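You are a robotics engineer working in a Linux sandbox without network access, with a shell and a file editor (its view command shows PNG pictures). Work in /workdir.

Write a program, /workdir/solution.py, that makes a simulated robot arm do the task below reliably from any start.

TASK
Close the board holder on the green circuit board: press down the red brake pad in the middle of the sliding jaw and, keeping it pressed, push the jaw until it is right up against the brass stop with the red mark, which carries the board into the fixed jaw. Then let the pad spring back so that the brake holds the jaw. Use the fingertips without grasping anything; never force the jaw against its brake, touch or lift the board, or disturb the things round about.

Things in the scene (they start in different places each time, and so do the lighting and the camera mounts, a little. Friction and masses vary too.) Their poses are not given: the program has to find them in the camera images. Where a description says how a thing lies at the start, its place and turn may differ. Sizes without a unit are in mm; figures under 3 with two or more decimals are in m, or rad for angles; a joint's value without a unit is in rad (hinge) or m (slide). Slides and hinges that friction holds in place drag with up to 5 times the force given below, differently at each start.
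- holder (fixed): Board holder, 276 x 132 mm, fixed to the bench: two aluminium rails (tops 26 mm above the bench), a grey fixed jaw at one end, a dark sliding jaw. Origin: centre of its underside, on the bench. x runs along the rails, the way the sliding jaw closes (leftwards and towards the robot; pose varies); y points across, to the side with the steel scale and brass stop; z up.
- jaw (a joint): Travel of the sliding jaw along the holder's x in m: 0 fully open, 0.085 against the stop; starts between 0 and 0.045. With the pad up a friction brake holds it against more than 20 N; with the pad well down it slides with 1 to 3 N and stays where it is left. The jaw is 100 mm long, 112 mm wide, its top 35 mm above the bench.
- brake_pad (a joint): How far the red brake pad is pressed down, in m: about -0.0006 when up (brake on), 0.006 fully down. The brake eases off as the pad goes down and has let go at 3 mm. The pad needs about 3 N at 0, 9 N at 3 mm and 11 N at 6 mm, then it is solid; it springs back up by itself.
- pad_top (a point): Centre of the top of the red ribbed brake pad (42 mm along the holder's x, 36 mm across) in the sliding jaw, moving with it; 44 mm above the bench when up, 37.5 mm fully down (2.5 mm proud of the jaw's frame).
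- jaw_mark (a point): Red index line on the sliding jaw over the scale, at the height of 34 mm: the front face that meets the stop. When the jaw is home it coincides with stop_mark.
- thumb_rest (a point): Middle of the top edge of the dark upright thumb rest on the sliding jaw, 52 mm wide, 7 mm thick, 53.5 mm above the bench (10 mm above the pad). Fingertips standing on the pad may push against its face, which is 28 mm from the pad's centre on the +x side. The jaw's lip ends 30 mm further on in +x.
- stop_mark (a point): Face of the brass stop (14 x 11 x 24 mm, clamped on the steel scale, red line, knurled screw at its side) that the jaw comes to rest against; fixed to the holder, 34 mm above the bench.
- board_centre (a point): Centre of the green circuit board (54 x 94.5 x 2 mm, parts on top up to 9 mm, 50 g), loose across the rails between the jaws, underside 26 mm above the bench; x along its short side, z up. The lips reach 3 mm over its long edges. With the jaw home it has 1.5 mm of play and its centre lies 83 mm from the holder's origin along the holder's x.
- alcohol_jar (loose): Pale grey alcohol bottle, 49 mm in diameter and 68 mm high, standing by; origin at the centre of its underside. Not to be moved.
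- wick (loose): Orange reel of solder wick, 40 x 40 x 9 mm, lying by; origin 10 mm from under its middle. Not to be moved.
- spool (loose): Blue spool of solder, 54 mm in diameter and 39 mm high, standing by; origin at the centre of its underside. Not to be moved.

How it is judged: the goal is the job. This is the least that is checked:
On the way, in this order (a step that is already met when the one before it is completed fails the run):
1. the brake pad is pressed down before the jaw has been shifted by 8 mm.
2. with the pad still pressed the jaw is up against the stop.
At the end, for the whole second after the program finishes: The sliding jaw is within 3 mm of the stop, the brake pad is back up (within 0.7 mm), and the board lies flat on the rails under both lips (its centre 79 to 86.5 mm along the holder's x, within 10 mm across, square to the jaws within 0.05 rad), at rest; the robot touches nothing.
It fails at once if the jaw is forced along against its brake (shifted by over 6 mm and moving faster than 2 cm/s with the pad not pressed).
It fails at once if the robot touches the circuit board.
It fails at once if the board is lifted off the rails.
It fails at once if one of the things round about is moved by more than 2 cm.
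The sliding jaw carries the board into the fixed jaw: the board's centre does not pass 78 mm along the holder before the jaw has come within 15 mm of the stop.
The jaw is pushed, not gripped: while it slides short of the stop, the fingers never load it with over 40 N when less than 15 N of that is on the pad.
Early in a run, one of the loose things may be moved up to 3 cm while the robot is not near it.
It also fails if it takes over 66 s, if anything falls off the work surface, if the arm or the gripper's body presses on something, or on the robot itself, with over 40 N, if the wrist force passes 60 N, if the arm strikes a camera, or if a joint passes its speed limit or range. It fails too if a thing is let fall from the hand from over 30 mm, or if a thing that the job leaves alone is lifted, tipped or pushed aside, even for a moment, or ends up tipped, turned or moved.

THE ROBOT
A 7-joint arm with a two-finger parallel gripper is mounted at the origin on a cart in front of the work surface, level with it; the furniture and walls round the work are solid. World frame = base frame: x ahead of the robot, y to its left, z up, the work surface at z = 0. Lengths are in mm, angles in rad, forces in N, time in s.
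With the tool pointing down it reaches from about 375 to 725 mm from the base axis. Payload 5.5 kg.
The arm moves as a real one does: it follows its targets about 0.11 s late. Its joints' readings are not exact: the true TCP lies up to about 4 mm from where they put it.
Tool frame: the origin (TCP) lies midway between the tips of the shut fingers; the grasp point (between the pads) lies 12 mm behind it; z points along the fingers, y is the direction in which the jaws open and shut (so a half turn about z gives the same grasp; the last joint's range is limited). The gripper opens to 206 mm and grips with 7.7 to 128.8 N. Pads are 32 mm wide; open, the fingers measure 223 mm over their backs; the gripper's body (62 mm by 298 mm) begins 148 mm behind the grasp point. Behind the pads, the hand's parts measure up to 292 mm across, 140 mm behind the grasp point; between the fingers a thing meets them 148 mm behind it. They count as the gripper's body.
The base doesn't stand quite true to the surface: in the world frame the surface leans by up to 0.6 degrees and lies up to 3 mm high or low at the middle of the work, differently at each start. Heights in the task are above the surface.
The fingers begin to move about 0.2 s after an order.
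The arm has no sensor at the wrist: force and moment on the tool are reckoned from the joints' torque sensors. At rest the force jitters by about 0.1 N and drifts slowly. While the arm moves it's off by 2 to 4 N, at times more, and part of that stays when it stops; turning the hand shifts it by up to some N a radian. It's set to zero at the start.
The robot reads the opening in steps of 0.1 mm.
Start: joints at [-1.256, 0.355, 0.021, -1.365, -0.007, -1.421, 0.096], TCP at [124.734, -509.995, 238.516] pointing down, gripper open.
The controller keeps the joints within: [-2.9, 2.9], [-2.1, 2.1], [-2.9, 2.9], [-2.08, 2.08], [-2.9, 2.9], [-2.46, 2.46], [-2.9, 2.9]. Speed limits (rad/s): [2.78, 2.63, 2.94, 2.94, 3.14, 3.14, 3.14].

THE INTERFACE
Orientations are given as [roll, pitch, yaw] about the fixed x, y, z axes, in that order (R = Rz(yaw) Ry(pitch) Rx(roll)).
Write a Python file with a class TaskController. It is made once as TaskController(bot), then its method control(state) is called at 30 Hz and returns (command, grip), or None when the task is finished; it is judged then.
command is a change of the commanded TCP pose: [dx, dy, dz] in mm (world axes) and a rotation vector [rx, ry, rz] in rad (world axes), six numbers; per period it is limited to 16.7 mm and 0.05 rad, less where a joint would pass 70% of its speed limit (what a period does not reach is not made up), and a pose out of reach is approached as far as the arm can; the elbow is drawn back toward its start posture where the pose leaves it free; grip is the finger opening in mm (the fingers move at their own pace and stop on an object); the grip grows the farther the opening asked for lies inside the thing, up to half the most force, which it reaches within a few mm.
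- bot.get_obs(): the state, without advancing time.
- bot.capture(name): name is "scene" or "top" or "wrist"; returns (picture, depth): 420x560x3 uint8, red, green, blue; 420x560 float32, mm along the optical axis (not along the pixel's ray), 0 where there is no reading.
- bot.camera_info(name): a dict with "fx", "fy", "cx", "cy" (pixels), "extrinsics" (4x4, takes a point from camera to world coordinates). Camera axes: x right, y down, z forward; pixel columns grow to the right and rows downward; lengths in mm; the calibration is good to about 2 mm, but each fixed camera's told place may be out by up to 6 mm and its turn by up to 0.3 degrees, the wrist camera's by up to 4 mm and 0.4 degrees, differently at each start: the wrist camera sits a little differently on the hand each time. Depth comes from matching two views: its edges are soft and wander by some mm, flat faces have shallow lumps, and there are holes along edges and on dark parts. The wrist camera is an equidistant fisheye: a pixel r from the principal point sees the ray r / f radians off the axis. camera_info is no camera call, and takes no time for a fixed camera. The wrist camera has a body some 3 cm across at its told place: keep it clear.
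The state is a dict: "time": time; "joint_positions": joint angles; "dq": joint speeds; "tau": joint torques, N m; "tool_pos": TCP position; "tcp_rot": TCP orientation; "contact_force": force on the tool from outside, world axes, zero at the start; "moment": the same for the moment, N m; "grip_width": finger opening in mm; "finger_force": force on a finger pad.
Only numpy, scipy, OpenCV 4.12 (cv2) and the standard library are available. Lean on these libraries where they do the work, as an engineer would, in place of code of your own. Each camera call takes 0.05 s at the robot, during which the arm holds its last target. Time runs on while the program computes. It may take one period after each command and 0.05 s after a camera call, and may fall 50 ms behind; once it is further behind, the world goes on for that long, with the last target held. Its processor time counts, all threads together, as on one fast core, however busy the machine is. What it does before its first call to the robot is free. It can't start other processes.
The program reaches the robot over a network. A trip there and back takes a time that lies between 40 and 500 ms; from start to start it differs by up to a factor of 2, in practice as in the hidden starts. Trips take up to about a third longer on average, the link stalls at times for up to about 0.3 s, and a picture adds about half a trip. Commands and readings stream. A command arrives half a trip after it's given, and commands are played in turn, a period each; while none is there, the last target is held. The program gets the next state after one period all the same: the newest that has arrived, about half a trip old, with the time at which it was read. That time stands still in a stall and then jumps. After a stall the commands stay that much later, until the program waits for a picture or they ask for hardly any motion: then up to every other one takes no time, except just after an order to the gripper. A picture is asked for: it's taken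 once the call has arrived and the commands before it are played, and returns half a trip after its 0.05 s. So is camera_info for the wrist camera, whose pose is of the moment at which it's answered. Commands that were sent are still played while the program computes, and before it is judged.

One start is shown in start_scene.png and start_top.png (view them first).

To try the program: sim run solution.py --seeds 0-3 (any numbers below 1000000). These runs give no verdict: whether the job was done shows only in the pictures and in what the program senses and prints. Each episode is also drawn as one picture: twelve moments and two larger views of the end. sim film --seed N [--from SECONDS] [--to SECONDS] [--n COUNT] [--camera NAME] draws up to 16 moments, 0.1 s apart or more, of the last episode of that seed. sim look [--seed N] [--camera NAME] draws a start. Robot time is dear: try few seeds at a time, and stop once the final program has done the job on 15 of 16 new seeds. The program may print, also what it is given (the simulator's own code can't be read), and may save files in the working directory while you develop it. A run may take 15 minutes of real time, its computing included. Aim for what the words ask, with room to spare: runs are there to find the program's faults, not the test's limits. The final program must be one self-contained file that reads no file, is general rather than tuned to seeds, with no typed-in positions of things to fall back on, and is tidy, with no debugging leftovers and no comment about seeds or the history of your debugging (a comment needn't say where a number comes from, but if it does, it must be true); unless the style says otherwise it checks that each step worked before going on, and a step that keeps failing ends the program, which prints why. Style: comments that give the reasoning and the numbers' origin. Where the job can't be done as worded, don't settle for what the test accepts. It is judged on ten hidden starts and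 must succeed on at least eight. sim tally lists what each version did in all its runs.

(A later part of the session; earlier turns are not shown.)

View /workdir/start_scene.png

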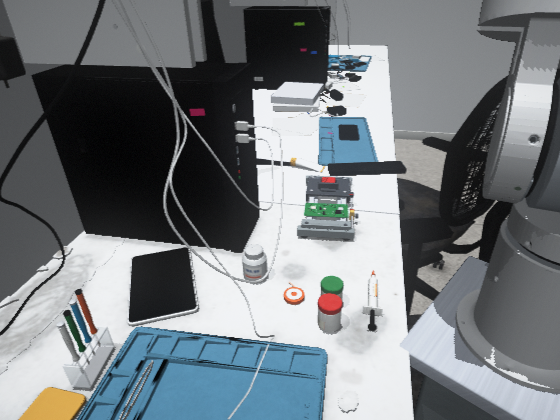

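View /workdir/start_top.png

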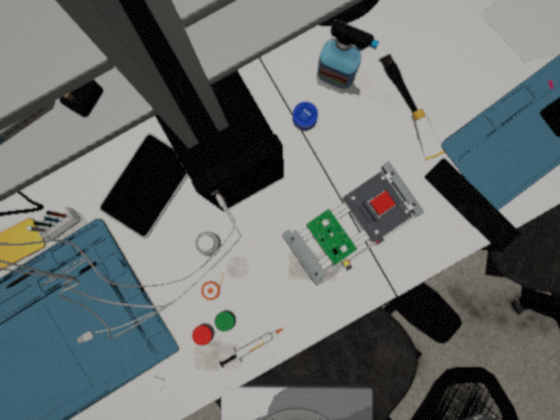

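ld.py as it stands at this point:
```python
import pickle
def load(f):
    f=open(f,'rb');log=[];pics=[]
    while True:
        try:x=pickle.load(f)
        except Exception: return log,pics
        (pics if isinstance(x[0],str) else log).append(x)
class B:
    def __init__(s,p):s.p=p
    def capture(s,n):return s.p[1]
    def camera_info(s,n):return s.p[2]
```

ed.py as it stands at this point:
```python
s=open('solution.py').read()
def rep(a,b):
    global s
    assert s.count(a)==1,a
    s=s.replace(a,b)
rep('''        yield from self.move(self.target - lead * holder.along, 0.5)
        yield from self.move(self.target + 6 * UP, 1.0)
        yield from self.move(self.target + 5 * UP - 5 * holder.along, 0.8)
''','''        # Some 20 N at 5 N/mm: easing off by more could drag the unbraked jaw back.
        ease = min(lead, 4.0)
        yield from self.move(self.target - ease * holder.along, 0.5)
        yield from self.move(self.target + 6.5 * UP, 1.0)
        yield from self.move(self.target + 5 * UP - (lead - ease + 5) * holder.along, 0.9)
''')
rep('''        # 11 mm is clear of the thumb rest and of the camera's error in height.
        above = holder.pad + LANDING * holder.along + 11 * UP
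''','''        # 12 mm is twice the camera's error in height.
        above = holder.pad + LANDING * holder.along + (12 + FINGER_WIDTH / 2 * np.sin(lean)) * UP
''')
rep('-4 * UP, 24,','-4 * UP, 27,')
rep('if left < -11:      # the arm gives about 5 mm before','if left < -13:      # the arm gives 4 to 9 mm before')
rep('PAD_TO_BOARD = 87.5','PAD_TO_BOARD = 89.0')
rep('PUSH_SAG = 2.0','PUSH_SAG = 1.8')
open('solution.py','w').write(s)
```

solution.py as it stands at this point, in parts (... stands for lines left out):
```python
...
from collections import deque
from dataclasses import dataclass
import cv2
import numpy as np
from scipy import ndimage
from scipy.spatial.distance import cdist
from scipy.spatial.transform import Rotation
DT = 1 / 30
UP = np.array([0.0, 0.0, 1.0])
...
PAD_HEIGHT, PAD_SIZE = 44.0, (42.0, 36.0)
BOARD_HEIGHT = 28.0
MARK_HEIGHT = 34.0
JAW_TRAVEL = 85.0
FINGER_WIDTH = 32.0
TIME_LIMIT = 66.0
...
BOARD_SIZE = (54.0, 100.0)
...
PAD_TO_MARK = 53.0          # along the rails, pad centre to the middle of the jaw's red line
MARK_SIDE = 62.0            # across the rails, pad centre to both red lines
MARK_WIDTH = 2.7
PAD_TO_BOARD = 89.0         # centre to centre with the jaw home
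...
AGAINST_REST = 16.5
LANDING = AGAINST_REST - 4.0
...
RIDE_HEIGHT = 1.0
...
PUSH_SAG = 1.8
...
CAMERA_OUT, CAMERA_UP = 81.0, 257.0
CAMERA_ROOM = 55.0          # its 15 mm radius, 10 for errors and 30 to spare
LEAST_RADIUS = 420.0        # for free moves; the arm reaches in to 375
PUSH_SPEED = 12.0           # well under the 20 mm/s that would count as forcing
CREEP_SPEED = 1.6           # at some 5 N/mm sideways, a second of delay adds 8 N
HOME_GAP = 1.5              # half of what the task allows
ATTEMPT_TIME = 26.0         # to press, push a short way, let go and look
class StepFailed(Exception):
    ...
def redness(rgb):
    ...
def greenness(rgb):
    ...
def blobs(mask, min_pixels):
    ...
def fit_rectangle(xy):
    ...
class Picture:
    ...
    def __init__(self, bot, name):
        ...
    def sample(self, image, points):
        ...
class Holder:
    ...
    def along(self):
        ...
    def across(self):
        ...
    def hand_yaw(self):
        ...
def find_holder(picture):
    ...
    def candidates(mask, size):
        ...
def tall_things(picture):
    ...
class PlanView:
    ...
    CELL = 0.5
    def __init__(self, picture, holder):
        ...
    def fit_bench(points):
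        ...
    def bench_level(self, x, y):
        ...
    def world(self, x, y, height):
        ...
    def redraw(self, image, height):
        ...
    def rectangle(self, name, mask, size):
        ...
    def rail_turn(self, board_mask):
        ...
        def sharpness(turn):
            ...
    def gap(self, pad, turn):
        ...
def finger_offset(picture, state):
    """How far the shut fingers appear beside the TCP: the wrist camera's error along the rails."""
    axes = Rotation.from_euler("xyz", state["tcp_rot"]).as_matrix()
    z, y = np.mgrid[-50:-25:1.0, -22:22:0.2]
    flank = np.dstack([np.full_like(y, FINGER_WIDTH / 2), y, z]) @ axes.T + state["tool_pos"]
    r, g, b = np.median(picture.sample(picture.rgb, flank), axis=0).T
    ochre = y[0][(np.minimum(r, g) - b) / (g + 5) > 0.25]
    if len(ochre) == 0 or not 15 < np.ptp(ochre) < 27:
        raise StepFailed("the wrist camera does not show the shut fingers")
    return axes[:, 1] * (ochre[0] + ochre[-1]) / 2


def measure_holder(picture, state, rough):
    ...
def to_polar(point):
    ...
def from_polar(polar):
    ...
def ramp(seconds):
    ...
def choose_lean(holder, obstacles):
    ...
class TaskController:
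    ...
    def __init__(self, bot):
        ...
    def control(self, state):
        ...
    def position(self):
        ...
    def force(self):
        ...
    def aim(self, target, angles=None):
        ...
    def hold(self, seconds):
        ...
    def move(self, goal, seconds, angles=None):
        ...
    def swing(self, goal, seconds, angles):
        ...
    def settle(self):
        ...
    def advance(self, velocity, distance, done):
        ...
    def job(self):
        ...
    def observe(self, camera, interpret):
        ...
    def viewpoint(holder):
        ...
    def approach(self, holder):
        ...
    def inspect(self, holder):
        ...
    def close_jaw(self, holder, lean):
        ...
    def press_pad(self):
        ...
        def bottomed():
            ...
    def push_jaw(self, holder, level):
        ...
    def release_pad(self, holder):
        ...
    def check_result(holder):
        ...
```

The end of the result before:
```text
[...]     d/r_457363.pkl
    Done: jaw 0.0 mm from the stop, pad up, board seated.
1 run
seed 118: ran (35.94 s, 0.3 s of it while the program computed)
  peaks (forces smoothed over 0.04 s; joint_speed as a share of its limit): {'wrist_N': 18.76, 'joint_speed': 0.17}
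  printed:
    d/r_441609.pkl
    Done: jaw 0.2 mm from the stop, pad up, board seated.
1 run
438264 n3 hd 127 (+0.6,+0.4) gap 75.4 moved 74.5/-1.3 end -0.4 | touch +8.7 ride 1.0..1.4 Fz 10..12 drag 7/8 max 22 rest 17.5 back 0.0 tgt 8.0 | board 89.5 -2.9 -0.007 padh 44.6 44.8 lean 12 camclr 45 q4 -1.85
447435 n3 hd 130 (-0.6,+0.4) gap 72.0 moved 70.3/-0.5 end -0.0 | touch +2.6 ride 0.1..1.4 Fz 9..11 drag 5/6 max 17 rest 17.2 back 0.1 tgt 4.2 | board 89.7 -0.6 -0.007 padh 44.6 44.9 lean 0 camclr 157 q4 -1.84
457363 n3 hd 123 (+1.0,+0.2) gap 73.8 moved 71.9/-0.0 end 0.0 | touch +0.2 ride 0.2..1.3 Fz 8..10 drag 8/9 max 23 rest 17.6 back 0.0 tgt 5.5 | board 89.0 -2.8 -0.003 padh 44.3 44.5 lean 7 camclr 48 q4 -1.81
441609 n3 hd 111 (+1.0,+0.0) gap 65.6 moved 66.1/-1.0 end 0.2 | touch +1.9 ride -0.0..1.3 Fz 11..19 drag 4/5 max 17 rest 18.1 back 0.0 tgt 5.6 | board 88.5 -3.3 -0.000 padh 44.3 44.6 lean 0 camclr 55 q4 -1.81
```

```bash
cd /workdir; sed -n '1,68p;275,520p' solution.py; sim run solution.py --seeds 2000-2007 | grep -v printed
```

```text
"""Close the board holder: press the brake pad, slide the jaw to its stop, let go.

The top camera finds the holder and the wrist camera measures it. The shut
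fingertips then press the pad to its bottom and push the jaw home, both by
feel, and a last picture checks the result. Units: mm, rad, N, s.
"""
from collections import deque
from dataclasses import dataclass

import cv2
import numpy as np
from scipy import ndimage
from scipy.spatial.distance import cdist
from scipy.spatial.transform import Rotation

DT = 1 / 30
UP = np.array([0.0, 0.0, 1.0])

# From the task's description. Heights are above the bench.
PAD_HEIGHT, PAD_SIZE = 44.0, (42.0, 36.0)
BOARD_HEIGHT = 28.0
MARK_HEIGHT = 34.0
JAW_TRAVEL = 85.0
FINGER_WIDTH = 32.0
TIME_LIMIT = 66.0

# The board is described as 54 x 94.5 but measures about 60 x 104 in the
# pictures, and 49 x 104 under the lips; this size with its tolerance admits all.
BOARD_SIZE = (54.0, 100.0)

# Measured in wrist pictures.
PAD_TO_MARK = 53.0          # along the rails, pad centre to the middle of the jaw's red line
MARK_SIDE = 62.0            # across the rails, pad centre to both red lines
MARK_WIDTH = 2.7
PAD_TO_BOARD = 89.0         # centre to centre with the jaw home

# Measured by touch: the shut fingers meet the thumb rest with the TCP this far
# past the pad's centre. They land on the pad a little short of that.
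AGAINST_REST = 16.5
LANDING = AGAINST_REST - 4.0

# The arm is stiff (some 30 N/mm), so sliding on a bottomed pad would turn small
# tracking errors into large forces. The pad is carried this far above its
# bottom, which is still 2 mm deeper than the brake needs.
RIDE_HEIGHT = 1.0
# Joint friction leaves the hand about this far below its target while it pushes.
PUSH_SAG = 1.8

# The wrist camera's place on the hand, from camera_info. It is on the side
# facing the computer, which can stand right behind the holder.
CAMERA_OUT, CAMERA_UP = 81.0, 257.0
CAMERA_ROOM = 55.0          # its 15 mm radius, 10 for errors and 30 to spare

LEAST_RADIUS = 420.0        # for free moves; the arm reaches in to 375
PUSH_SPEED = 12.0           # well under the 20 mm/s that would count as forcing
CREEP_SPEED = 1.6           # at some 5 N/mm sideways, a second of delay adds 8 N
HOME_GAP = 1.5              # half of what the task allows
ATTEMPT_TIME = 26.0         # to press, push a short way, let go and look


class StepFailed(Exception):
    """A step did not have the effect it should."""


# ---------------------------------------------------------------- perception

def redness(rgb):
    """Share by which red exceeds the other channels; shade hardly changes it."""
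        raise StepFailed("the wrist camera does not show the shut fingers")
    return axes[:, 1] * (ochre[0] + ochre[-1]) / 2


def measure_holder(picture, state, rough):
    """Pose of the holder, gap to the stop and lie of the board, from the wrist camera."""
    plan = PlanView(picture, rough)
    red = plan.redraw(redness(picture.rgb), PAD_HEIGHT) > 0.3
    green = plan.redraw(greenness(picture.rgb), BOARD_HEIGHT) > 0.15
    pad, _ = plan.rectangle("pad", red, PAD_SIZE)
    board, board_turn = plan.rectangle("board", green, BOARD_SIZE)
    turn = plan.rail_turn(green)
    pad_height = np.median(plan.redraw(plan.heights, PAD_HEIGHT)[
        np.hypot(plan.x - pad[0], plan.y - pad[1]) < 14])
    error = finger_offset(picture, state)
    return Holder(plan.world(*pad, PAD_HEIGHT) - error, plan.world(*board, BOARD_HEIGHT) - error,
                  rough.heading + turn, plan.gap(pad, turn), board_turn - turn, pad_height)


# -------------------------------------------------------------------- motion

def to_polar(point):
    return np.array([np.hypot(point[0], point[1]), np.arctan2(point[1], point[0]), point[2]])


def from_polar(polar):
    return np.array([polar[0] * np.cos(polar[1]), polar[0] * np.sin(polar[1]), polar[2]])


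def ramp(seconds):
    """Shares from 0 to 1, one per period, starting and ending gently."""
    t = np.linspace(0, 1, int(np.ceil(seconds / DT)) + 1)[1:]
    return t * t * (3 - 2 * t)


def choose_lean(holder, obstacles):
    """Least lean of the hand towards the robot that leaves the camera room all along the push."""
    path = holder.pad + np.linspace(0, holder.gap + AGAINST_REST, 12)[:, None] * holder.along
    nearby = obstacles[np.linalg.norm(obstacles - holder.pad[:2], axis=1) < 300]
    for lean in np.radians(np.arange(17)):
        camera = path + (CAMERA_UP * np.sin(lean) - CAMERA_OUT * np.cos(lean)) * holder.across
        if (cdist(camera[:, :2], nearby) > CAMERA_ROOM).all():
            return lean
    raise StepFailed("there is no room for the wrist camera beside the holder")


class TaskController:
    """Each step of the job is a generator that yields one command per period."""

    def __init__(self, bot):
        self.bot = bot
        self.state = bot.get_obs()
        self.target = np.array(self.state["tool_pos"], float)
        self.attitude = Rotation.from_euler("xyz", self.state["tcp_rot"])
        self.angles = np.array([self.state["tcp_rot"][2], 0.0])     # the hand's yaw and lean
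        self.forces = deque(maxlen=4)
        self.force_zero = np.zeros(3)
        self.commands = self.job()

    def control(self, state):
        self.state = state
        self.forces.append(state["contact_force"])
        command = next(self.commands, None)
        return None if command is None else (command, 0.0)

    @property
    def position(self):
        return np.asarray(self.state["tool_pos"])

    @property
    def force(self):
        return np.mean(self.forces, axis=0) - self.force_zero

    def aim(self, target, angles=None):
        """The command that takes the commanded pose there."""
        if angles is not None:
            self.angles = angles
        yaw, lean = self.angles
        attitude = Rotation.from_euler("xyz", [np.pi, -lean, yaw])
        command = np.r_[target - self.target, (attitude * self.attitude.inv()).as_rotvec()]
        self.target, self.attitude = np.array(target), attitude
        return command

    def hold(self, seconds):
        for _ in range(round(seconds / DT)):
            yield np.zeros(6)

    def move(self, goal, seconds, angles=None):
        start, start_angles = self.target, self.angles
        turn = 0 if angles is None else angles - start_angles
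        for share in ramp(seconds):
            yield self.aim(start + share * (goal - start), start_angles + share * turn)

    def swing(self, goal, seconds, angles):
        """Move round the base axis, as a straight line would pass too close to it."""
        start, end, start_angles = to_polar(self.target), to_polar(goal), self.angles
        for share in ramp(seconds):
            yield self.aim(from_polar(start + share * (end - start)),
                           start_angles + share * (angles - start_angles))

    def settle(self):
        """Wait until the readings, which come late, show the arm still at its target."""
        recent = deque(maxlen=8)
        for _ in range(round(4 / DT)):
            stamp = self.state["time"]
            yield np.zeros(6)
            if self.state["time"] > stamp:
                recent.append(self.position)
            if (len(recent) == recent.maxlen and np.ptp(recent, axis=0).max() < 0.5
                    and np.linalg.norm(self.position - self.target) < 3):
                return
        if np.linalg.norm(self.position - self.target) >= 3:
            raise StepFailed("the arm does not reach its target")

    def advance(self, velocity, distance, done):
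        """Move steadily until done() holds (True) or the distance is used up (False)."""
        for _ in range(round(distance / (np.linalg.norm(velocity) * DT))):
            if done():
                return True
            yield self.aim(self.target + velocity * DT)
        return done()

    def job(self):
        """Find, close and check, with a second attempt if it is needed and time allows."""
        try:
            holder, obstacles = yield from self.observe(
                "top", lambda picture: (find_holder(picture), tall_things(picture)))
            yield from self.approach(holder)
            holder = yield from self.inspect(holder)
            for _ in range(2):
                yield from self.close_jaw(holder, choose_lean(holder, obstacles))
                holder = yield from self.inspect(holder)
                if holder.gap < HOME_GAP or self.state["time"] > TIME_LIMIT - ATTEMPT_TIME:
                    break
            self.check_result(holder)
        except StepFailed as failure:
            print(f"Stopped: {failure}.")

    def observe(self, camera, interpret):
        """Interpret a picture, taking up to three."""
        for tries_left in (2, 1, 0):
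            try:
                return interpret(Picture(self.bot, camera))
            except StepFailed:
                if not tries_left:
                    raise
            yield from self.hold(0.2)

    @staticmethod
    def viewpoint(holder):
        """From here the camera looks down on the holder and the fingers hide neither mark."""
        radius, bearing, _ = to_polar(holder.pad + 25 * holder.along + CAMERA_OUT * holder.across)
        return from_polar([max(radius, LEAST_RADIUS), bearing, 100])

    def approach(self, holder):
        """Draw the hand in, away from the chair back beside the start, and swing round."""
        yield from self.move(from_polar([LEAST_RADIUS, to_polar(self.target)[1], 280]), 1.0)
        yield from self.swing(self.viewpoint(holder) + 100 * UP, 2.2, (holder.hand_yaw, 0))

    def inspect(self, holder):
        """Measure the holder with the arm at rest, as the camera's pose is told late."""
        yield from self.move(self.viewpoint(holder), 1.2, (self.angles[0], 0))
        yield from self.settle()
        if self.state["grip_width"] > 3:
            raise StepFailed("the fingers are not shut")
        return (yield from self.observe(
            "wrist", lambda picture: measure_holder(picture, self.bot.get_obs(), holder)))

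    def close_jaw(self, holder, lean):
        """One attempt. Whatever happens on the pad, the fingers leave it again."""
        # 12 mm is twice the camera's error in height.
        above = holder.pad + LANDING * holder.along + (12 + FINGER_WIDTH / 2 * np.sin(lean)) * UP
        # Leaning fingertips touch with their near corner: bring that in from the pad's edge.
        above -= min(np.degrees(lean) * 3, 8) * holder.across
        yield from self.move(above + 20 * UP, 1.2, (holder.hand_yaw, lean))
        yield from self.move(above, 0.8)
        yield from self.settle()
        self.force_zero = np.mean(self.forces, axis=0)
        try:
            level = yield from self.press_pad()
            yield from self.push_jaw(holder, level)
        except StepFailed as failure:
            print(f"Attempt broken off: {failure}.")
        yield from self.release_pad(holder)

    def press_pad(self):
        """Feel for the pad's bottom, ease off and return the height to push at."""
        def bottomed():
            return self.force[2] > 15       # the spring alone gives 11 N at most

        # 5 N is reached 1 mm down; a second of delay at this speed adds 4 mm of the 5 left.
        if not (yield from self.advance(-4 * UP, 27, lambda: self.force[2] > 5)):
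            raise StepFailed("the fingertips did not meet the pad")
        met = self.position[2]
        yield from self.advance(-3 * UP, self.target[2] - (met - 4.8), bottomed)
        if not (yield from self.advance(-0.8 * UP, 4, bottomed)):
            raise StepFailed("the pad did not reach its bottom")
        bottom = self.position[2]
        if met - bottom < 3:
            raise StepFailed("what the fingertips met does not give way like the pad")
        level = bottom + RIDE_HEIGHT
        yield from self.move(np.append(self.target[:2], level + PUSH_SAG), 0.4)
        return level

    def push_jaw(self, holder, level):
        """Slide with the pad held down until the stop is felt where it was seen."""
        home = holder.pad + (holder.gap + AGAINST_REST) * holder.along
        start = self.position
        speed, drags = 0.0, deque([0.0], maxlen=45)
        while True:
            push, press = -self.force @ holder.along, self.force[2]
            # The jaw's drag (up to 15 N) is learnt on the way; the stop is a rise
            # above it by twice the force reading's error.
            if (home - self.position) @ holder.along > 8:
                drags.append(push)
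                if push > 26:
                    raise StepFailed("the jaw is stuck short of the stop")
            elif push > max(np.median(drags) + 8, 14):
                return
            if self.position[2] > level + 1.8:      # the brake would bite at 2 mm
                raise StepFailed("the pad did not stay pressed")
            left = (home - self.target) @ holder.along
            if left < -13:      # the arm gives 4 to 9 mm before the stop is felt
                raise StepFailed("the stop was not felt")
            speed = min(np.clip(2.5 * (left - 1), CREEP_SPEED, PUSH_SPEED), speed + 10 * DT)
            rise = 0.0
            # Hold the height once the joints are all moving, gently because of the
            # delay. If the bench rises and the pad bottoms, go up with it.
            if (self.position - start) @ holder.along > 2:
                if press > 16:
                    level += 0.4 * DT
                rise = 0.7 * (level - self.position[2])
            yield self.aim(self.target + DT * (speed * holder.along + rise * UP))

    def release_pad(self, holder):
        """Stop pushing, let the brake take hold, and only then draw back from the thumb rest."""
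        lead = (self.target - self.position) @ holder.along
        # Some 20 N at 5 N/mm: easing off by more could drag the unbraked jaw back.
        ease = min(lead, 4.0)
        yield from self.move(self.target - ease * holder.along, 0.5)
        yield from self.move(self.target + 6.5 * UP, 1.0)
        yield from self.move(self.target + 5 * UP - (lead - ease + 5) * holder.along, 0.9)
        yield from self.move(self.target + 30 * UP, 0.8)

    @staticmethod
    def check_result(holder):
seed 2000: ran (39.98 s, 0.56 s of it while the program computed)
  peaks (forces smoothed over 0.04 s; joint_speed as a share of its limit): {'wrist_N': 21.06, 'joint_speed': 0.18}
    Stopped: the wrist camera does not show the shut fingers.
seed 2001: ran (36.75 s, 0.28 s of it while the program computed)
  peaks (forces smoothed over 0.04 s; joint_speed as a share of its limit): {'wrist_N': 18.21, 'joint_speed': 0.19}
    Done: jaw 0.0 mm from the stop, pad up, board seated.
seed 2002: ran (36.09 s, 0.29 s of it while the program computed)
  peaks (forces smoothed over 0.04 s; joint_speed as a share of its limit): {'wrist_N': 27.11, 'joint_speed': 0.16}
    Done: jaw 0.0 mm from the stop, pad up, board seated.
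seed 2003: ran (36.24 s, 0.28 s of it while the program computed)
  peaks (forces smoothed over 0.04 s; joint_speed as a share of its limit): {'wrist_N': 19.08, 'joint_speed': 0.2}
    Done: jaw 0.0 mm from the stop, pad up, board seated.
seed 2004: ran (36.54 s, 0.29 s of it while the program computed)
  peaks (forces smoothed over 0.04 s; joint_speed as a share of its limit): {'wrist_N': 19.03, 'joint_speed': 0.17}
    Done: jaw 0.0 mm from the stop, pad up, board seated.
seed 2005: ran (39.48 s, 0.25 s of it while the program computed)
  peaks (forces smoothed over 0.04 s; joint_speed as a share of its limit): {'wrist_N': 22.99, 'joint_speed': 0.18}
    Done: jaw 0.2 mm from the stop, pad up, board seated.
seed 2006: ran (34.12 s, 0.28 s of it while the program computed)
  peaks (forces smoothed over 0.04 s; joint_speed as a share of its limit): {'wrist_N': 19.98, 'joint_speed': 0.16}
    Done: jaw 0.2 mm from the stop, pad up, board seated.
seed 2007: ran (36.5 s, 0.28 s of it while the program computed)
  peaks (forces smoothed over 0.04 s; joint_speed as a share of its limit): {'wrist_N': 19.89, 'joint_speed': 0.18}
    Done: jaw 0.2 mm from the stop, pad up, board seated.
seed 2000 drawn, picture: /workdir/pics/film_31_2000.png
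seed 2001 drawn, picture: /workdir/pics/film_31_2001.png
seed 2002 drawn, picture: /workdir/pics/film_31_2002.png
seed 2003 drawn, picture: /workdir/pics/film_31_2003.png
seed 2004 drawn, picture: /workdir/pics/film_31_2004.png
seed 2005 drawn, picture: /workdir/pics/film_31_2005.png
seed 2006 drawn, picture: /workdir/pics/film_31_2006.png
seed 2007 drawn, picture: /workdir/pics/film_31_2007.png
8 run
```

```bash
cd /workdir; sim run dev.py --seeds 2000 | tee o2.txt; cat > t.py <<'E'
from ld import *;from solution import *;import glob,os
T=[]
for f in sorted(glob.glob('d/r_*'),key=os.path.getmtime):
    log,pics=load(f)
    C=np.array([l[0]['tool_pos'] for l in log])+Rotation.from_euler('xyz',[l[0]['tcp_rot'] for l in log]).apply([81.34,-6.07,-257]);o=[]
    for p in (pics[1],pics[-1]):
        w=Picture(B(p),'wrist');st=log[np.argmin(np.linalg.norm(C-w.origin,axis=1))][0]
        R=Rotation.from_euler('xyz',st['tcp_rot']).as_matrix();Z,Y=np.mgrid[10:-70:-.5,-22:22:.2]
        im=w.sample(w.rgb,st['tool_pos']+np.dstack([Z*0+16,Y,Z])@R.T);T.append(im[...,::-1])
        r,g,b=np.median(im[70:120],0).T;sc=(np.minimum(r,g)-b)/(g+5)
        try:e='%.1f'%(finger_offset(w,st)@R[:,1])
        except StepFailed:e='FAIL'
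        o.append('bg %.2f peak %.2f off %s'%(max(sc[:20].max(),sc[-20:].max()),sc.max(),e))
    print(f,o)
while len(T)%8:T.append(T[0]*0)
cv2.imwrite('d/a.png',np.vstack([np.hstack(T[i:i+8]) for i in range(0,len(T),8)]))
E
python3 t.py
```

View /workdir/d/a.png

```text
seed 2000: ran (39.53 s, 0.54 s of it while the program computed)
  peaks (forces smoothed over 0.04 s; joint_speed as a share of its limit): {'wrist_N': 21.77, 'joint_speed': 0.18}
  printed:
    d/r_431248.pkl
    Stopped: the wrist camera does not show the shut fingers.
seed 2000 drawn, picture: /workdir/pics/film_32_2000.png
1 run
d/r_449922.pkl ['bg 0.04 peak 0.64 off 1.2', 'bg 0.05 peak 0.64 off 1.3']
d/r_460808.pkl ['bg 0.11 peak 0.43 off -2.2', 'bg 0.10 peak 0.43 off -2.9']
d/r_433271.pkl ['bg 0.06 peak 0.66 off 1.3', 'bg 0.06 peak 0.66 off 1.1']
d/r_437159.pkl ['bg 0.06 peak 0.60 off 0.6', 'bg 0.07 peak 0.62 off 0.6']
d/r_426330.pkl ['bg 0.02 peak 0.62 off 2.0', 'bg 0.03 peak 0.62 off 1.5']
d/r_444371.pkl ['bg 0.05 peak 0.66 off -0.3', 'bg 0.05 peak 0.66 off -0.3']
d/r_459687.pkl ['bg 0.05 peak 0.40 off 0.6', 'bg 0.05 peak 0.38 off 0.6']
d/r_443824.pkl ['bg 0.05 peak 0.68 off 1.7', 'bg 0.05 peak 0.67 off 1.6']
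d/r_429774.pkl ['bg 0.10 peak 0.65 off -0.5', 'bg 0.10 peak 0.65 off -0.7']
d/r_433043.pkl ['bg 0.06 peak 0.27 off 2.3', 'bg 0.05 peak 0.29 off 2.2']
d/r_430694.pkl ['bg -0.01 peak 0.68 off 1.2', 'bg -0.01 peak 0.67 off 1.0']
d/r_444292.pkl ['bg 0.06 peak 0.61 off -4.3', 'bg 0.06 peak 0.60 off -4.9']
d/r_447435.pkl ['bg 0.00 peak 0.59 off -1.3', 'bg 0.00 peak 0.60 off -1.5']
d/r_438264.pkl ['bg 0.04 peak 0.66 off 0.4', 'bg 0.04 peak 0.67 off 0.5']
d/r_457363.pkl ['bg 0.10 peak 0.30 off 1.2', 'bg 0.11 peak 0.29 off 0.4']
d/r_441609.pkl ['bg 0.05 peak 0.61 off -0.4', 'bg 0.04 peak 0.62 off -0.9']
d/r_431248.pkl ['bg 0.09 peak 0.27 off -0.5', 'bg 0.10 peak 0.26 off FAIL']
```

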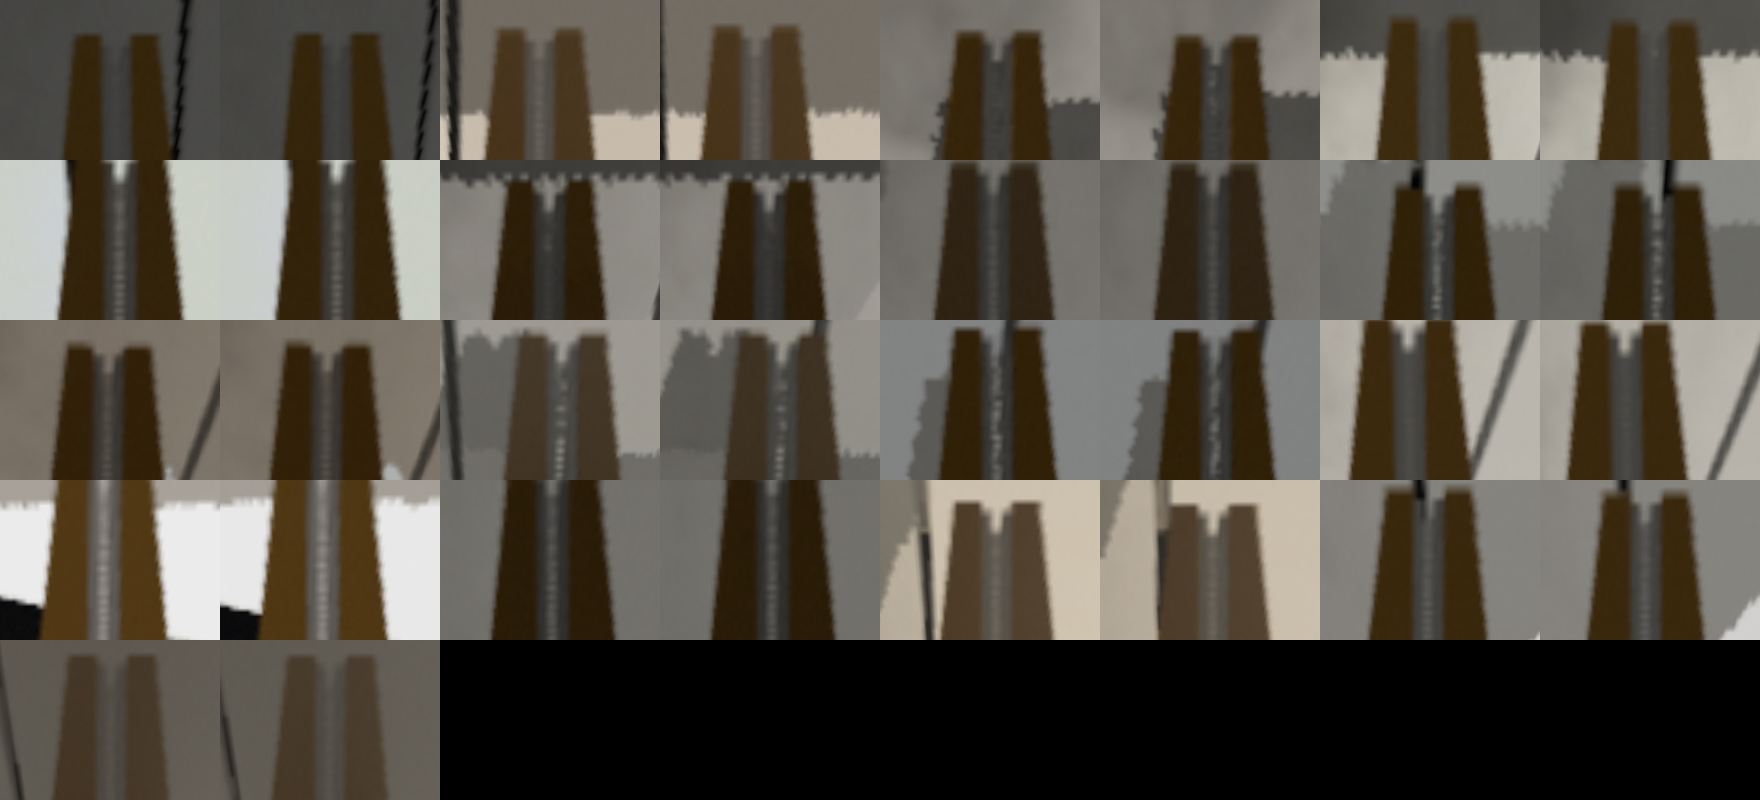

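```bash
cd /workdir; cat > ed.py <<'E'
s=open('solution.py').read()
def rep(a,b):
    global s
    assert s.count(a)==1,a
    s=s.replace(a,b)
rep('''    r, g, b = np.median(picture.sample(picture.rgb, flank), axis=0).T
    ochre = y[0][(np.minimum(r, g) - b) / (g + 5) > 0.25]
''','''    r, _, b = np.median(picture.sample(picture.rgb, flank), axis=0).T
    # Glare pales the ochre fingers, so they are judged against the bench behind them.
    warmth = (r - b) / (r + 10)
    ochre = y[0][warmth > np.mean(np.percentile(warmth, [30, 90]))]
''')
open('solution.py','w').write(s)
E
python3 ed.py; cat > t.py <<'E'
from ld import *;from solution import *;import glob,os
fs={'haze20':lambda i:i*.92+20,'haze40':lambda i:i*.85+40,'dim':lambda i:i*.5,'warm':lambda i:i*[1.08,1,.88],'cool':lambda i:i*[.9,1,1.1],'bright':lambda i:i*1.5}
for f in sorted(glob.glob('d/r_*'),key=os.path.getmtime):
    log,pics=load(f)
    C=np.array([l[0]['tool_pos'] for l in log])+Rotation.from_euler('xyz',[l[0]['tcp_rot'] for l in log]).apply([81.34,-6.07,-257]);o=[]
    W=[Picture(B(p),p[0]) for p in (pics[0],pics[1],pics[-1])];I=[w.rgb for w in W]
    def run(g):
        for w,i in zip(W,I):w.rgb=np.clip(g(i.astype(float)),0,255).astype('u1')
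        h=find_holder(W[0]);r=[]
        for w in W[1:]:
            h=measure_holder(w,log[np.argmin(np.linalg.norm(C-w.origin,axis=1))][0],h);r+=[*h.pad,h.gap]
        return np.array(r)
    b=run(lambda i:i)
    for k,g in fs.items():
        try:o.append('%.1f'%abs(run(g)-b).max())
        except StepFailed as e:o.append(k+':'+str(e)[-22:])
    print(f,b[[3,7]].round(1),o)
E
python3 t.py
```

```text
d/r_449922.pkl [60.2  0.2] ['0.2', '0.4', '0.2', '0.2', '0.2', '0.2']
d/r_460808.pkl [60.8 -0.2] ['0.3', '0.3', '0.2', '0.3', '0.2', '0.3']
d/r_433271.pkl [73.2 -0. ] ['0.2', '0.2', '0.2', '0.2', '0.2', '0.2']
d/r_437159.pkl [52.2  0.2] ['0.2', '0.2', '0.2', '0.1', '0.3', '0.2']
d/r_426330.pkl [83.6  0. ] ['0.2', '0.2', '0.1', '0.2', '0.2', '0.2']
d/r_444371.pkl [49.8  0.4] ['0.1', '0.2', '0.1', '0.1', '0.3', '0.0']
d/r_459687.pkl [46.   0.2] ['0.2', '0.4', '0.2', '0.2', '0.4', '0.2']
d/r_443824.pkl [55.2 -0.2] ['0.2', '0.2', '0.2', '0.2', '0.2', '0.2']
d/r_429774.pkl [81.2 -0.2] ['0.3', '0.2', '0.3', '0.4', '0.3', '0.2']
d/r_433043.pkl [84.2 -0. ] ['0.4', '0.4', '0.2', '0.2', '0.4', '0.2']
d/r_430694.pkl [78. -0.] ['0.2', '0.2', '0.2', '0.1', '0.2', '0.2']
d/r_444292.pkl [81.6  0.2] ['0.2', '0.3', '0.1', '0.1', '0.2', '0.2']
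d/r_447435.pkl [72. -0.] ['0.2', '0.4', '0.3', '0.2', '0.3', '0.2']
d/r_438264.pkl [75.4 -0.2] ['0.2', '0.2', '0.2', '0.3', '0.2', '0.2']
d/r_457363.pkl [73.8 -0. ] ['0.3', '0.4', '0.3', '0.3', '0.4', '0.3']
d/r_441609.pkl [65.6  0.2] ['0.4', '0.1', '0.2', '0.2', '0.2', '0.2']
d/r_431248.pkl [61.4 -0.2] ['0.2', 'haze40: does not show the pad', '0.2', '0.2', '0.4', '0.2']
```

```bash
cd /workdir; sim run solution.py --seeds 3000-3015 | grep -v printed | tee o.txt | grep -v drawn; sim tally; python3 - <<'E'
import cv2,re,numpy as np
T=[cv2.resize(cv2.imread(f)[740:975,130:470],None,fx=1.4,fy=1.4) for f in re.findall(r'/workdir/pics/\S+',open('o.txt').read())]
print(len(T))
while len(T)%4:T.append(T[0]*0)
cv2.imwrite('d/a.png',np.vstack([np.hstack(T[i:i+4]) for i in range(0,len(T),4)]))
E
```

View /workdir/d/a.png

```text
seed 3000: ran (33.02 s, 0.28 s of it while the program computed)
  peaks (forces smoothed over 0.04 s; joint_speed as a share of its limit): {'wrist_N': 19.41, 'joint_speed': 0.16}
    Done: jaw 0.6 mm from the stop, pad up, board seated.
seed 3001: ran (37.61 s, 0.24 s of it while the program computed)
  peaks (forces smoothed over 0.04 s; joint_speed as a share of its limit): {'wrist_N': 18.58, 'joint_speed': 0.19}
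    Done: jaw 0.0 mm from the stop, pad up, board seated.
seed 3002: ran (35.58 s, 0.28 s of it while the program computed)
  peaks (forces smoothed over 0.04 s; joint_speed as a share of its limit): {'wrist_N': 22.28, 'joint_speed': 0.19}
    Done: jaw 0.0 mm from the stop, pad up, board seated.
seed 3003: ran (37.35 s, 0.29 s of it while the program computed)
  peaks (forces smoothed over 0.04 s; joint_speed as a share of its limit): {'wrist_N': 23.51, 'joint_speed': 0.19}
    Done: jaw 0.2 mm from the stop, pad up, board seated.
seed 3004: ran (35.86 s, 0.28 s of it while the program computed)
  peaks (forces smoothed over 0.04 s; joint_speed as a share of its limit): {'wrist_N': 21.89, 'joint_speed': 0.17}
    Done: jaw 0.0 mm from the stop, pad up, board seated.
seed 3005: ran (35.9 s, 0.28 s of it while the program computed)
  peaks (forces smoothed over 0.04 s; joint_speed as a share of its limit): {'wrist_N': 19.34, 'joint_speed': 0.21}
    Done: jaw 0.0 mm from the stop, pad up, board seated.
seed 3006: ran (38.88 s, 0.28 s of it while the program computed)
  peaks (forces smoothed over 0.04 s; joint_speed as a share of its limit): {'wrist_N': 18.91, 'joint_speed': 0.17}
    Done: jaw 0.0 mm from the stop, pad up, board seated.
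seed 3007: ran (33.69 s, 0.28 s of it while the program computed)
  peaks (forces smoothed over 0.04 s; joint_speed as a share of its limit): {'wrist_N': 23.16, 'joint_speed': 0.18}
    Done: jaw 0.0 mm from the stop, pad up, board seated.
seed 3008: ran (35.44 s, 0.28 s of it while the program computed)
  peaks (forces smoothed over 0.04 s; joint_speed as a share of its limit): {'wrist_N': 18.76, 'joint_speed': 0.17}
    Done: jaw 0.0 mm from the stop, pad up, board seated.
seed 3009: ran (38.29 s, 0.29 s of it while the program computed)
  peaks (forces smoothed over 0.04 s; joint_speed as a share of its limit): {'wrist_N': 21.01, 'joint_speed': 0.15}
    Done: jaw 0.0 mm from the stop, pad up, board seated.
seed 3010: ran (34.07 s, 0.28 s of it while the program computed)
  peaks (forces smoothed over 0.04 s; joint_speed as a share of its limit): {'wrist_N': 20.84, 'joint_speed': 0.17}
    Done: jaw 0.0 mm from the stop, pad up, board seated.
seed 3011: ran (33.44 s, 0.28 s of it while the program computed)
  peaks (forces smoothed over 0.04 s; joint_speed as a share of its limit): {'wrist_N': 20.38, 'joint_speed': 0.17}
    Done: jaw 0.2 mm from the stop, pad up, board seated.
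seed 3012: ran (34.42 s, 0.3 s of it while the program computed)
  peaks (forces smoothed over 0.04 s; joint_speed as a share of its limit): {'wrist_N': 20.32, 'joint_speed': 0.16}
    Done: jaw 0.0 mm from the stop, pad up, board seated.
seed 3013: ran (35.48 s, 0.28 s of it while the program computed)
  peaks (forces smoothed over 0.04 s; joint_speed as a share of its limit): {'wrist_N': 23.19, 'joint_speed': 0.18}
    Done: jaw 0.0 mm from the stop, pad up, board seated.
seed 3014: ran (36.27 s, 0.29 s of it while the program computed)
  peaks (forces smoothed over 0.04 s; joint_speed as a share of its limit): {'wrist_N': 21.75, 'joint_speed': 0.19}
    Done: jaw 0.0 mm from the stop, pad up, board seated.
seed 3015: ran (37.46 s, 0.28 s of it while the program computed)
  peaks (forces smoothed over 0.04 s; joint_speed as a share of its limit): {'wrist_N': 19.89, 'joint_speed': 0.17}
    Done: jaw 0.2 mm from the stop, pad up, board seated.
16 run
version 1, probe.py: 2 runs, on seeds 0-1; peak wrist force 0 N, highest fall 0 mm, largest shift of a thing to be left alone 0 mm
version 2, probe.py: 2 runs, on seeds 0-1; peak wrist force 2 N, highest fall 0 mm, largest shift of a thing to be left alone 0 mm
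version 3, dev.py: 1 runs, on seeds 0; peak wrist force 60 N, highest fall 0 mm, largest shift of a thing to be left alone 0 mm
version 4, dev.py: 1 runs, on seeds 0; peak wrist force 61 N, highest fall 0 mm, largest shift of a thing to be left alone 0 mm
version 5, dev.py: 1 runs, on seeds 0; peak wrist force 42 N, highest fall 0 mm, largest shift of a thing to be left alone 0 mm
version 6, dev.py: 8 runs, on seeds 1-8; peak wrist force 23 N, highest fall 0 mm, largest shift of a thing to be left alone 0 mm
version 7, fault.py: 1 runs, on seeds 9; peak wrist force 22 N, highest fall 0 mm, largest shift of a thing to be left alone 0 mm
version 8, dev.py: 3 runs, on seeds 107,115,138; peak wrist force 21 N, highest fall 0 mm, largest shift of a thing to be left alone 0 mm
version 9, dev.py: 5 runs, on seeds 111,115-116,118,2000; peak wrist force 26 N, highest fall 0 mm, largest shift of a thing to be left alone 0 mm
version 10, solution.py: 8 runs, on seeds 2000-2007; peak wrist force 27 N, highest fall 0 mm, largest shift of a thing to be left alone 0 mm
version 11, solution.py as it stands: 16 runs, on seeds 3000-3015; peak wrist force 24 N, highest fall 0 mm, largest shift of a thing to be left alone 0 mm
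16
```

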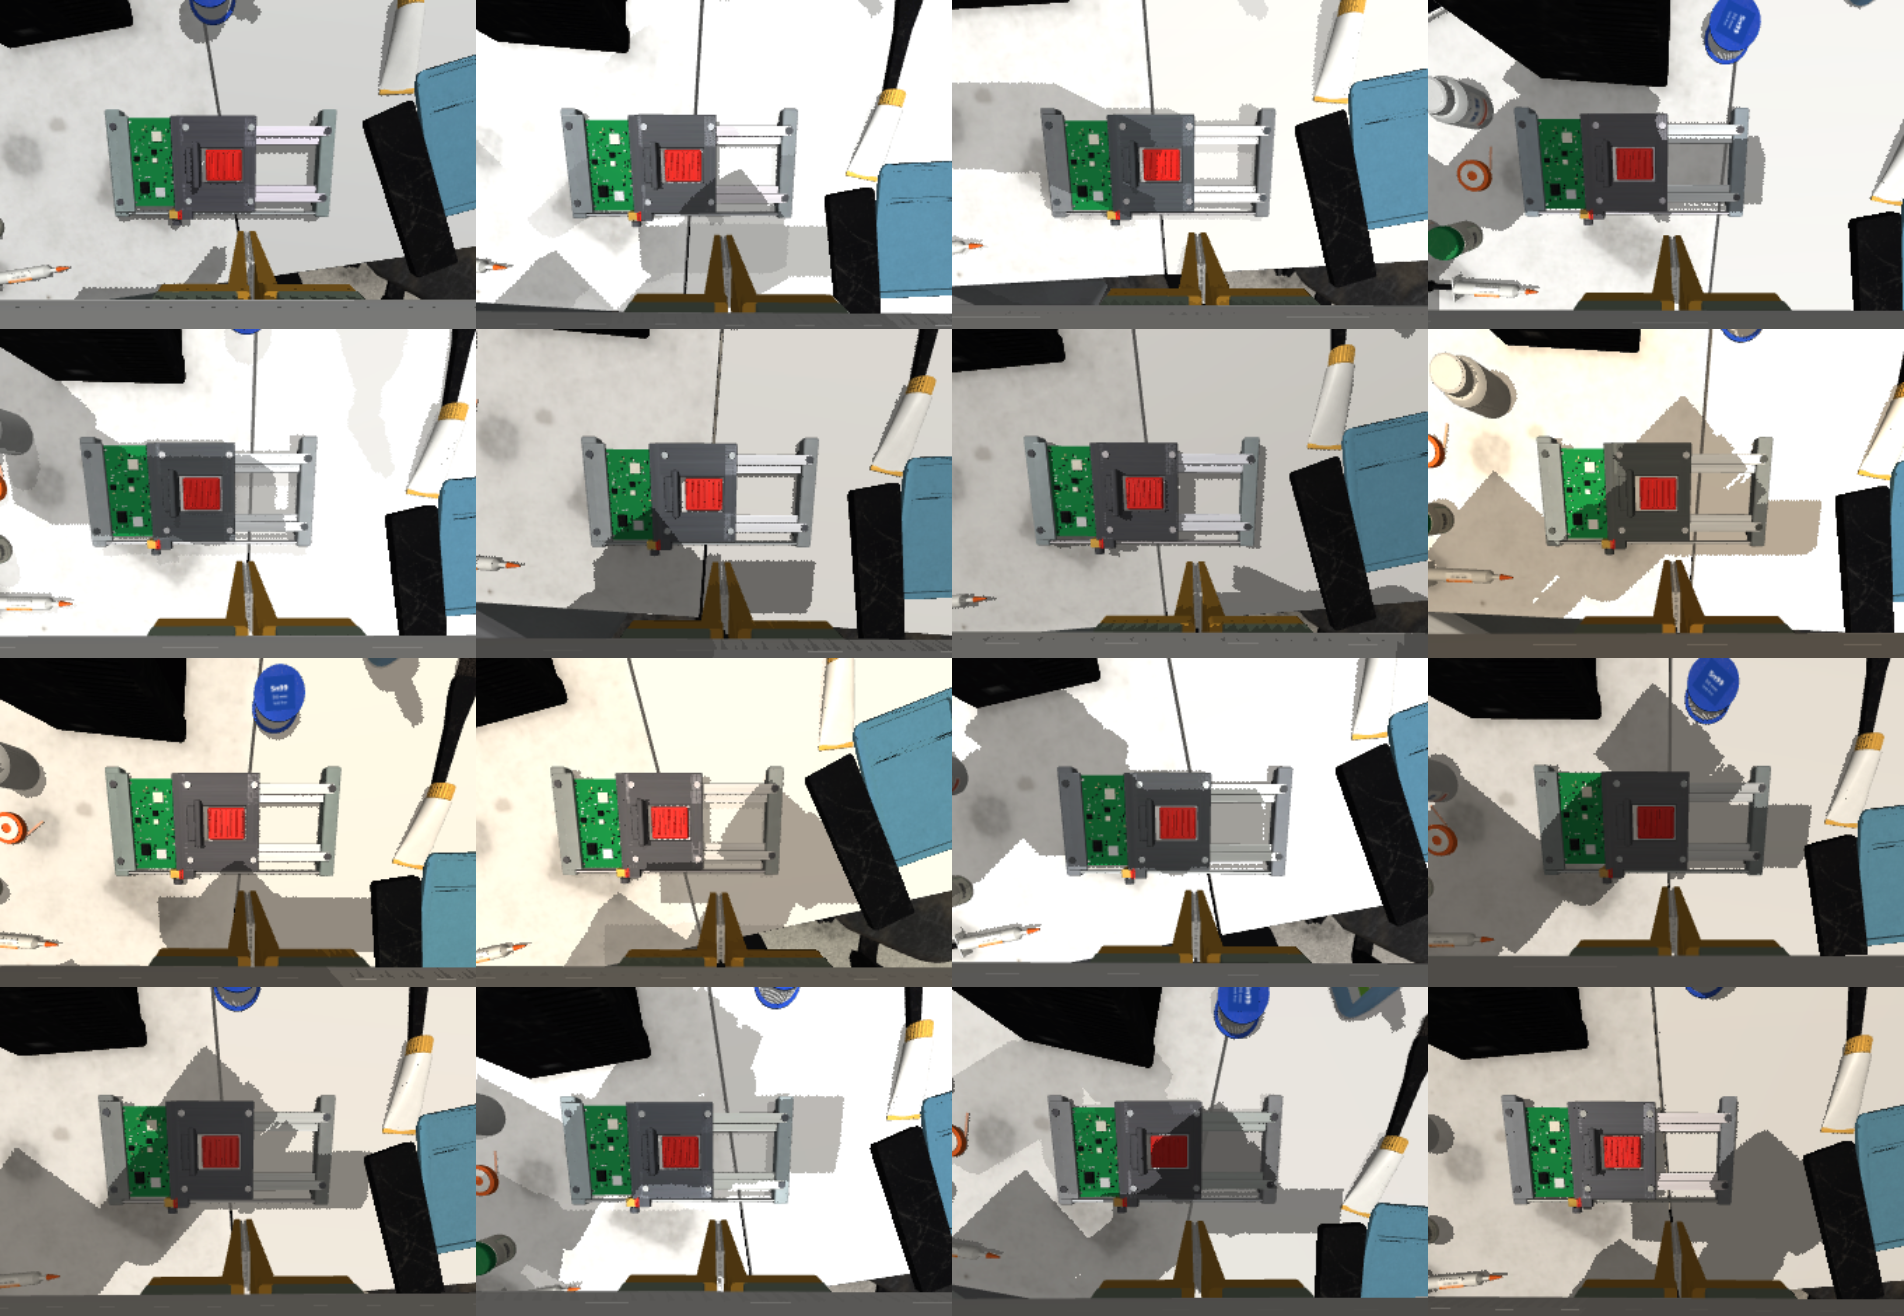

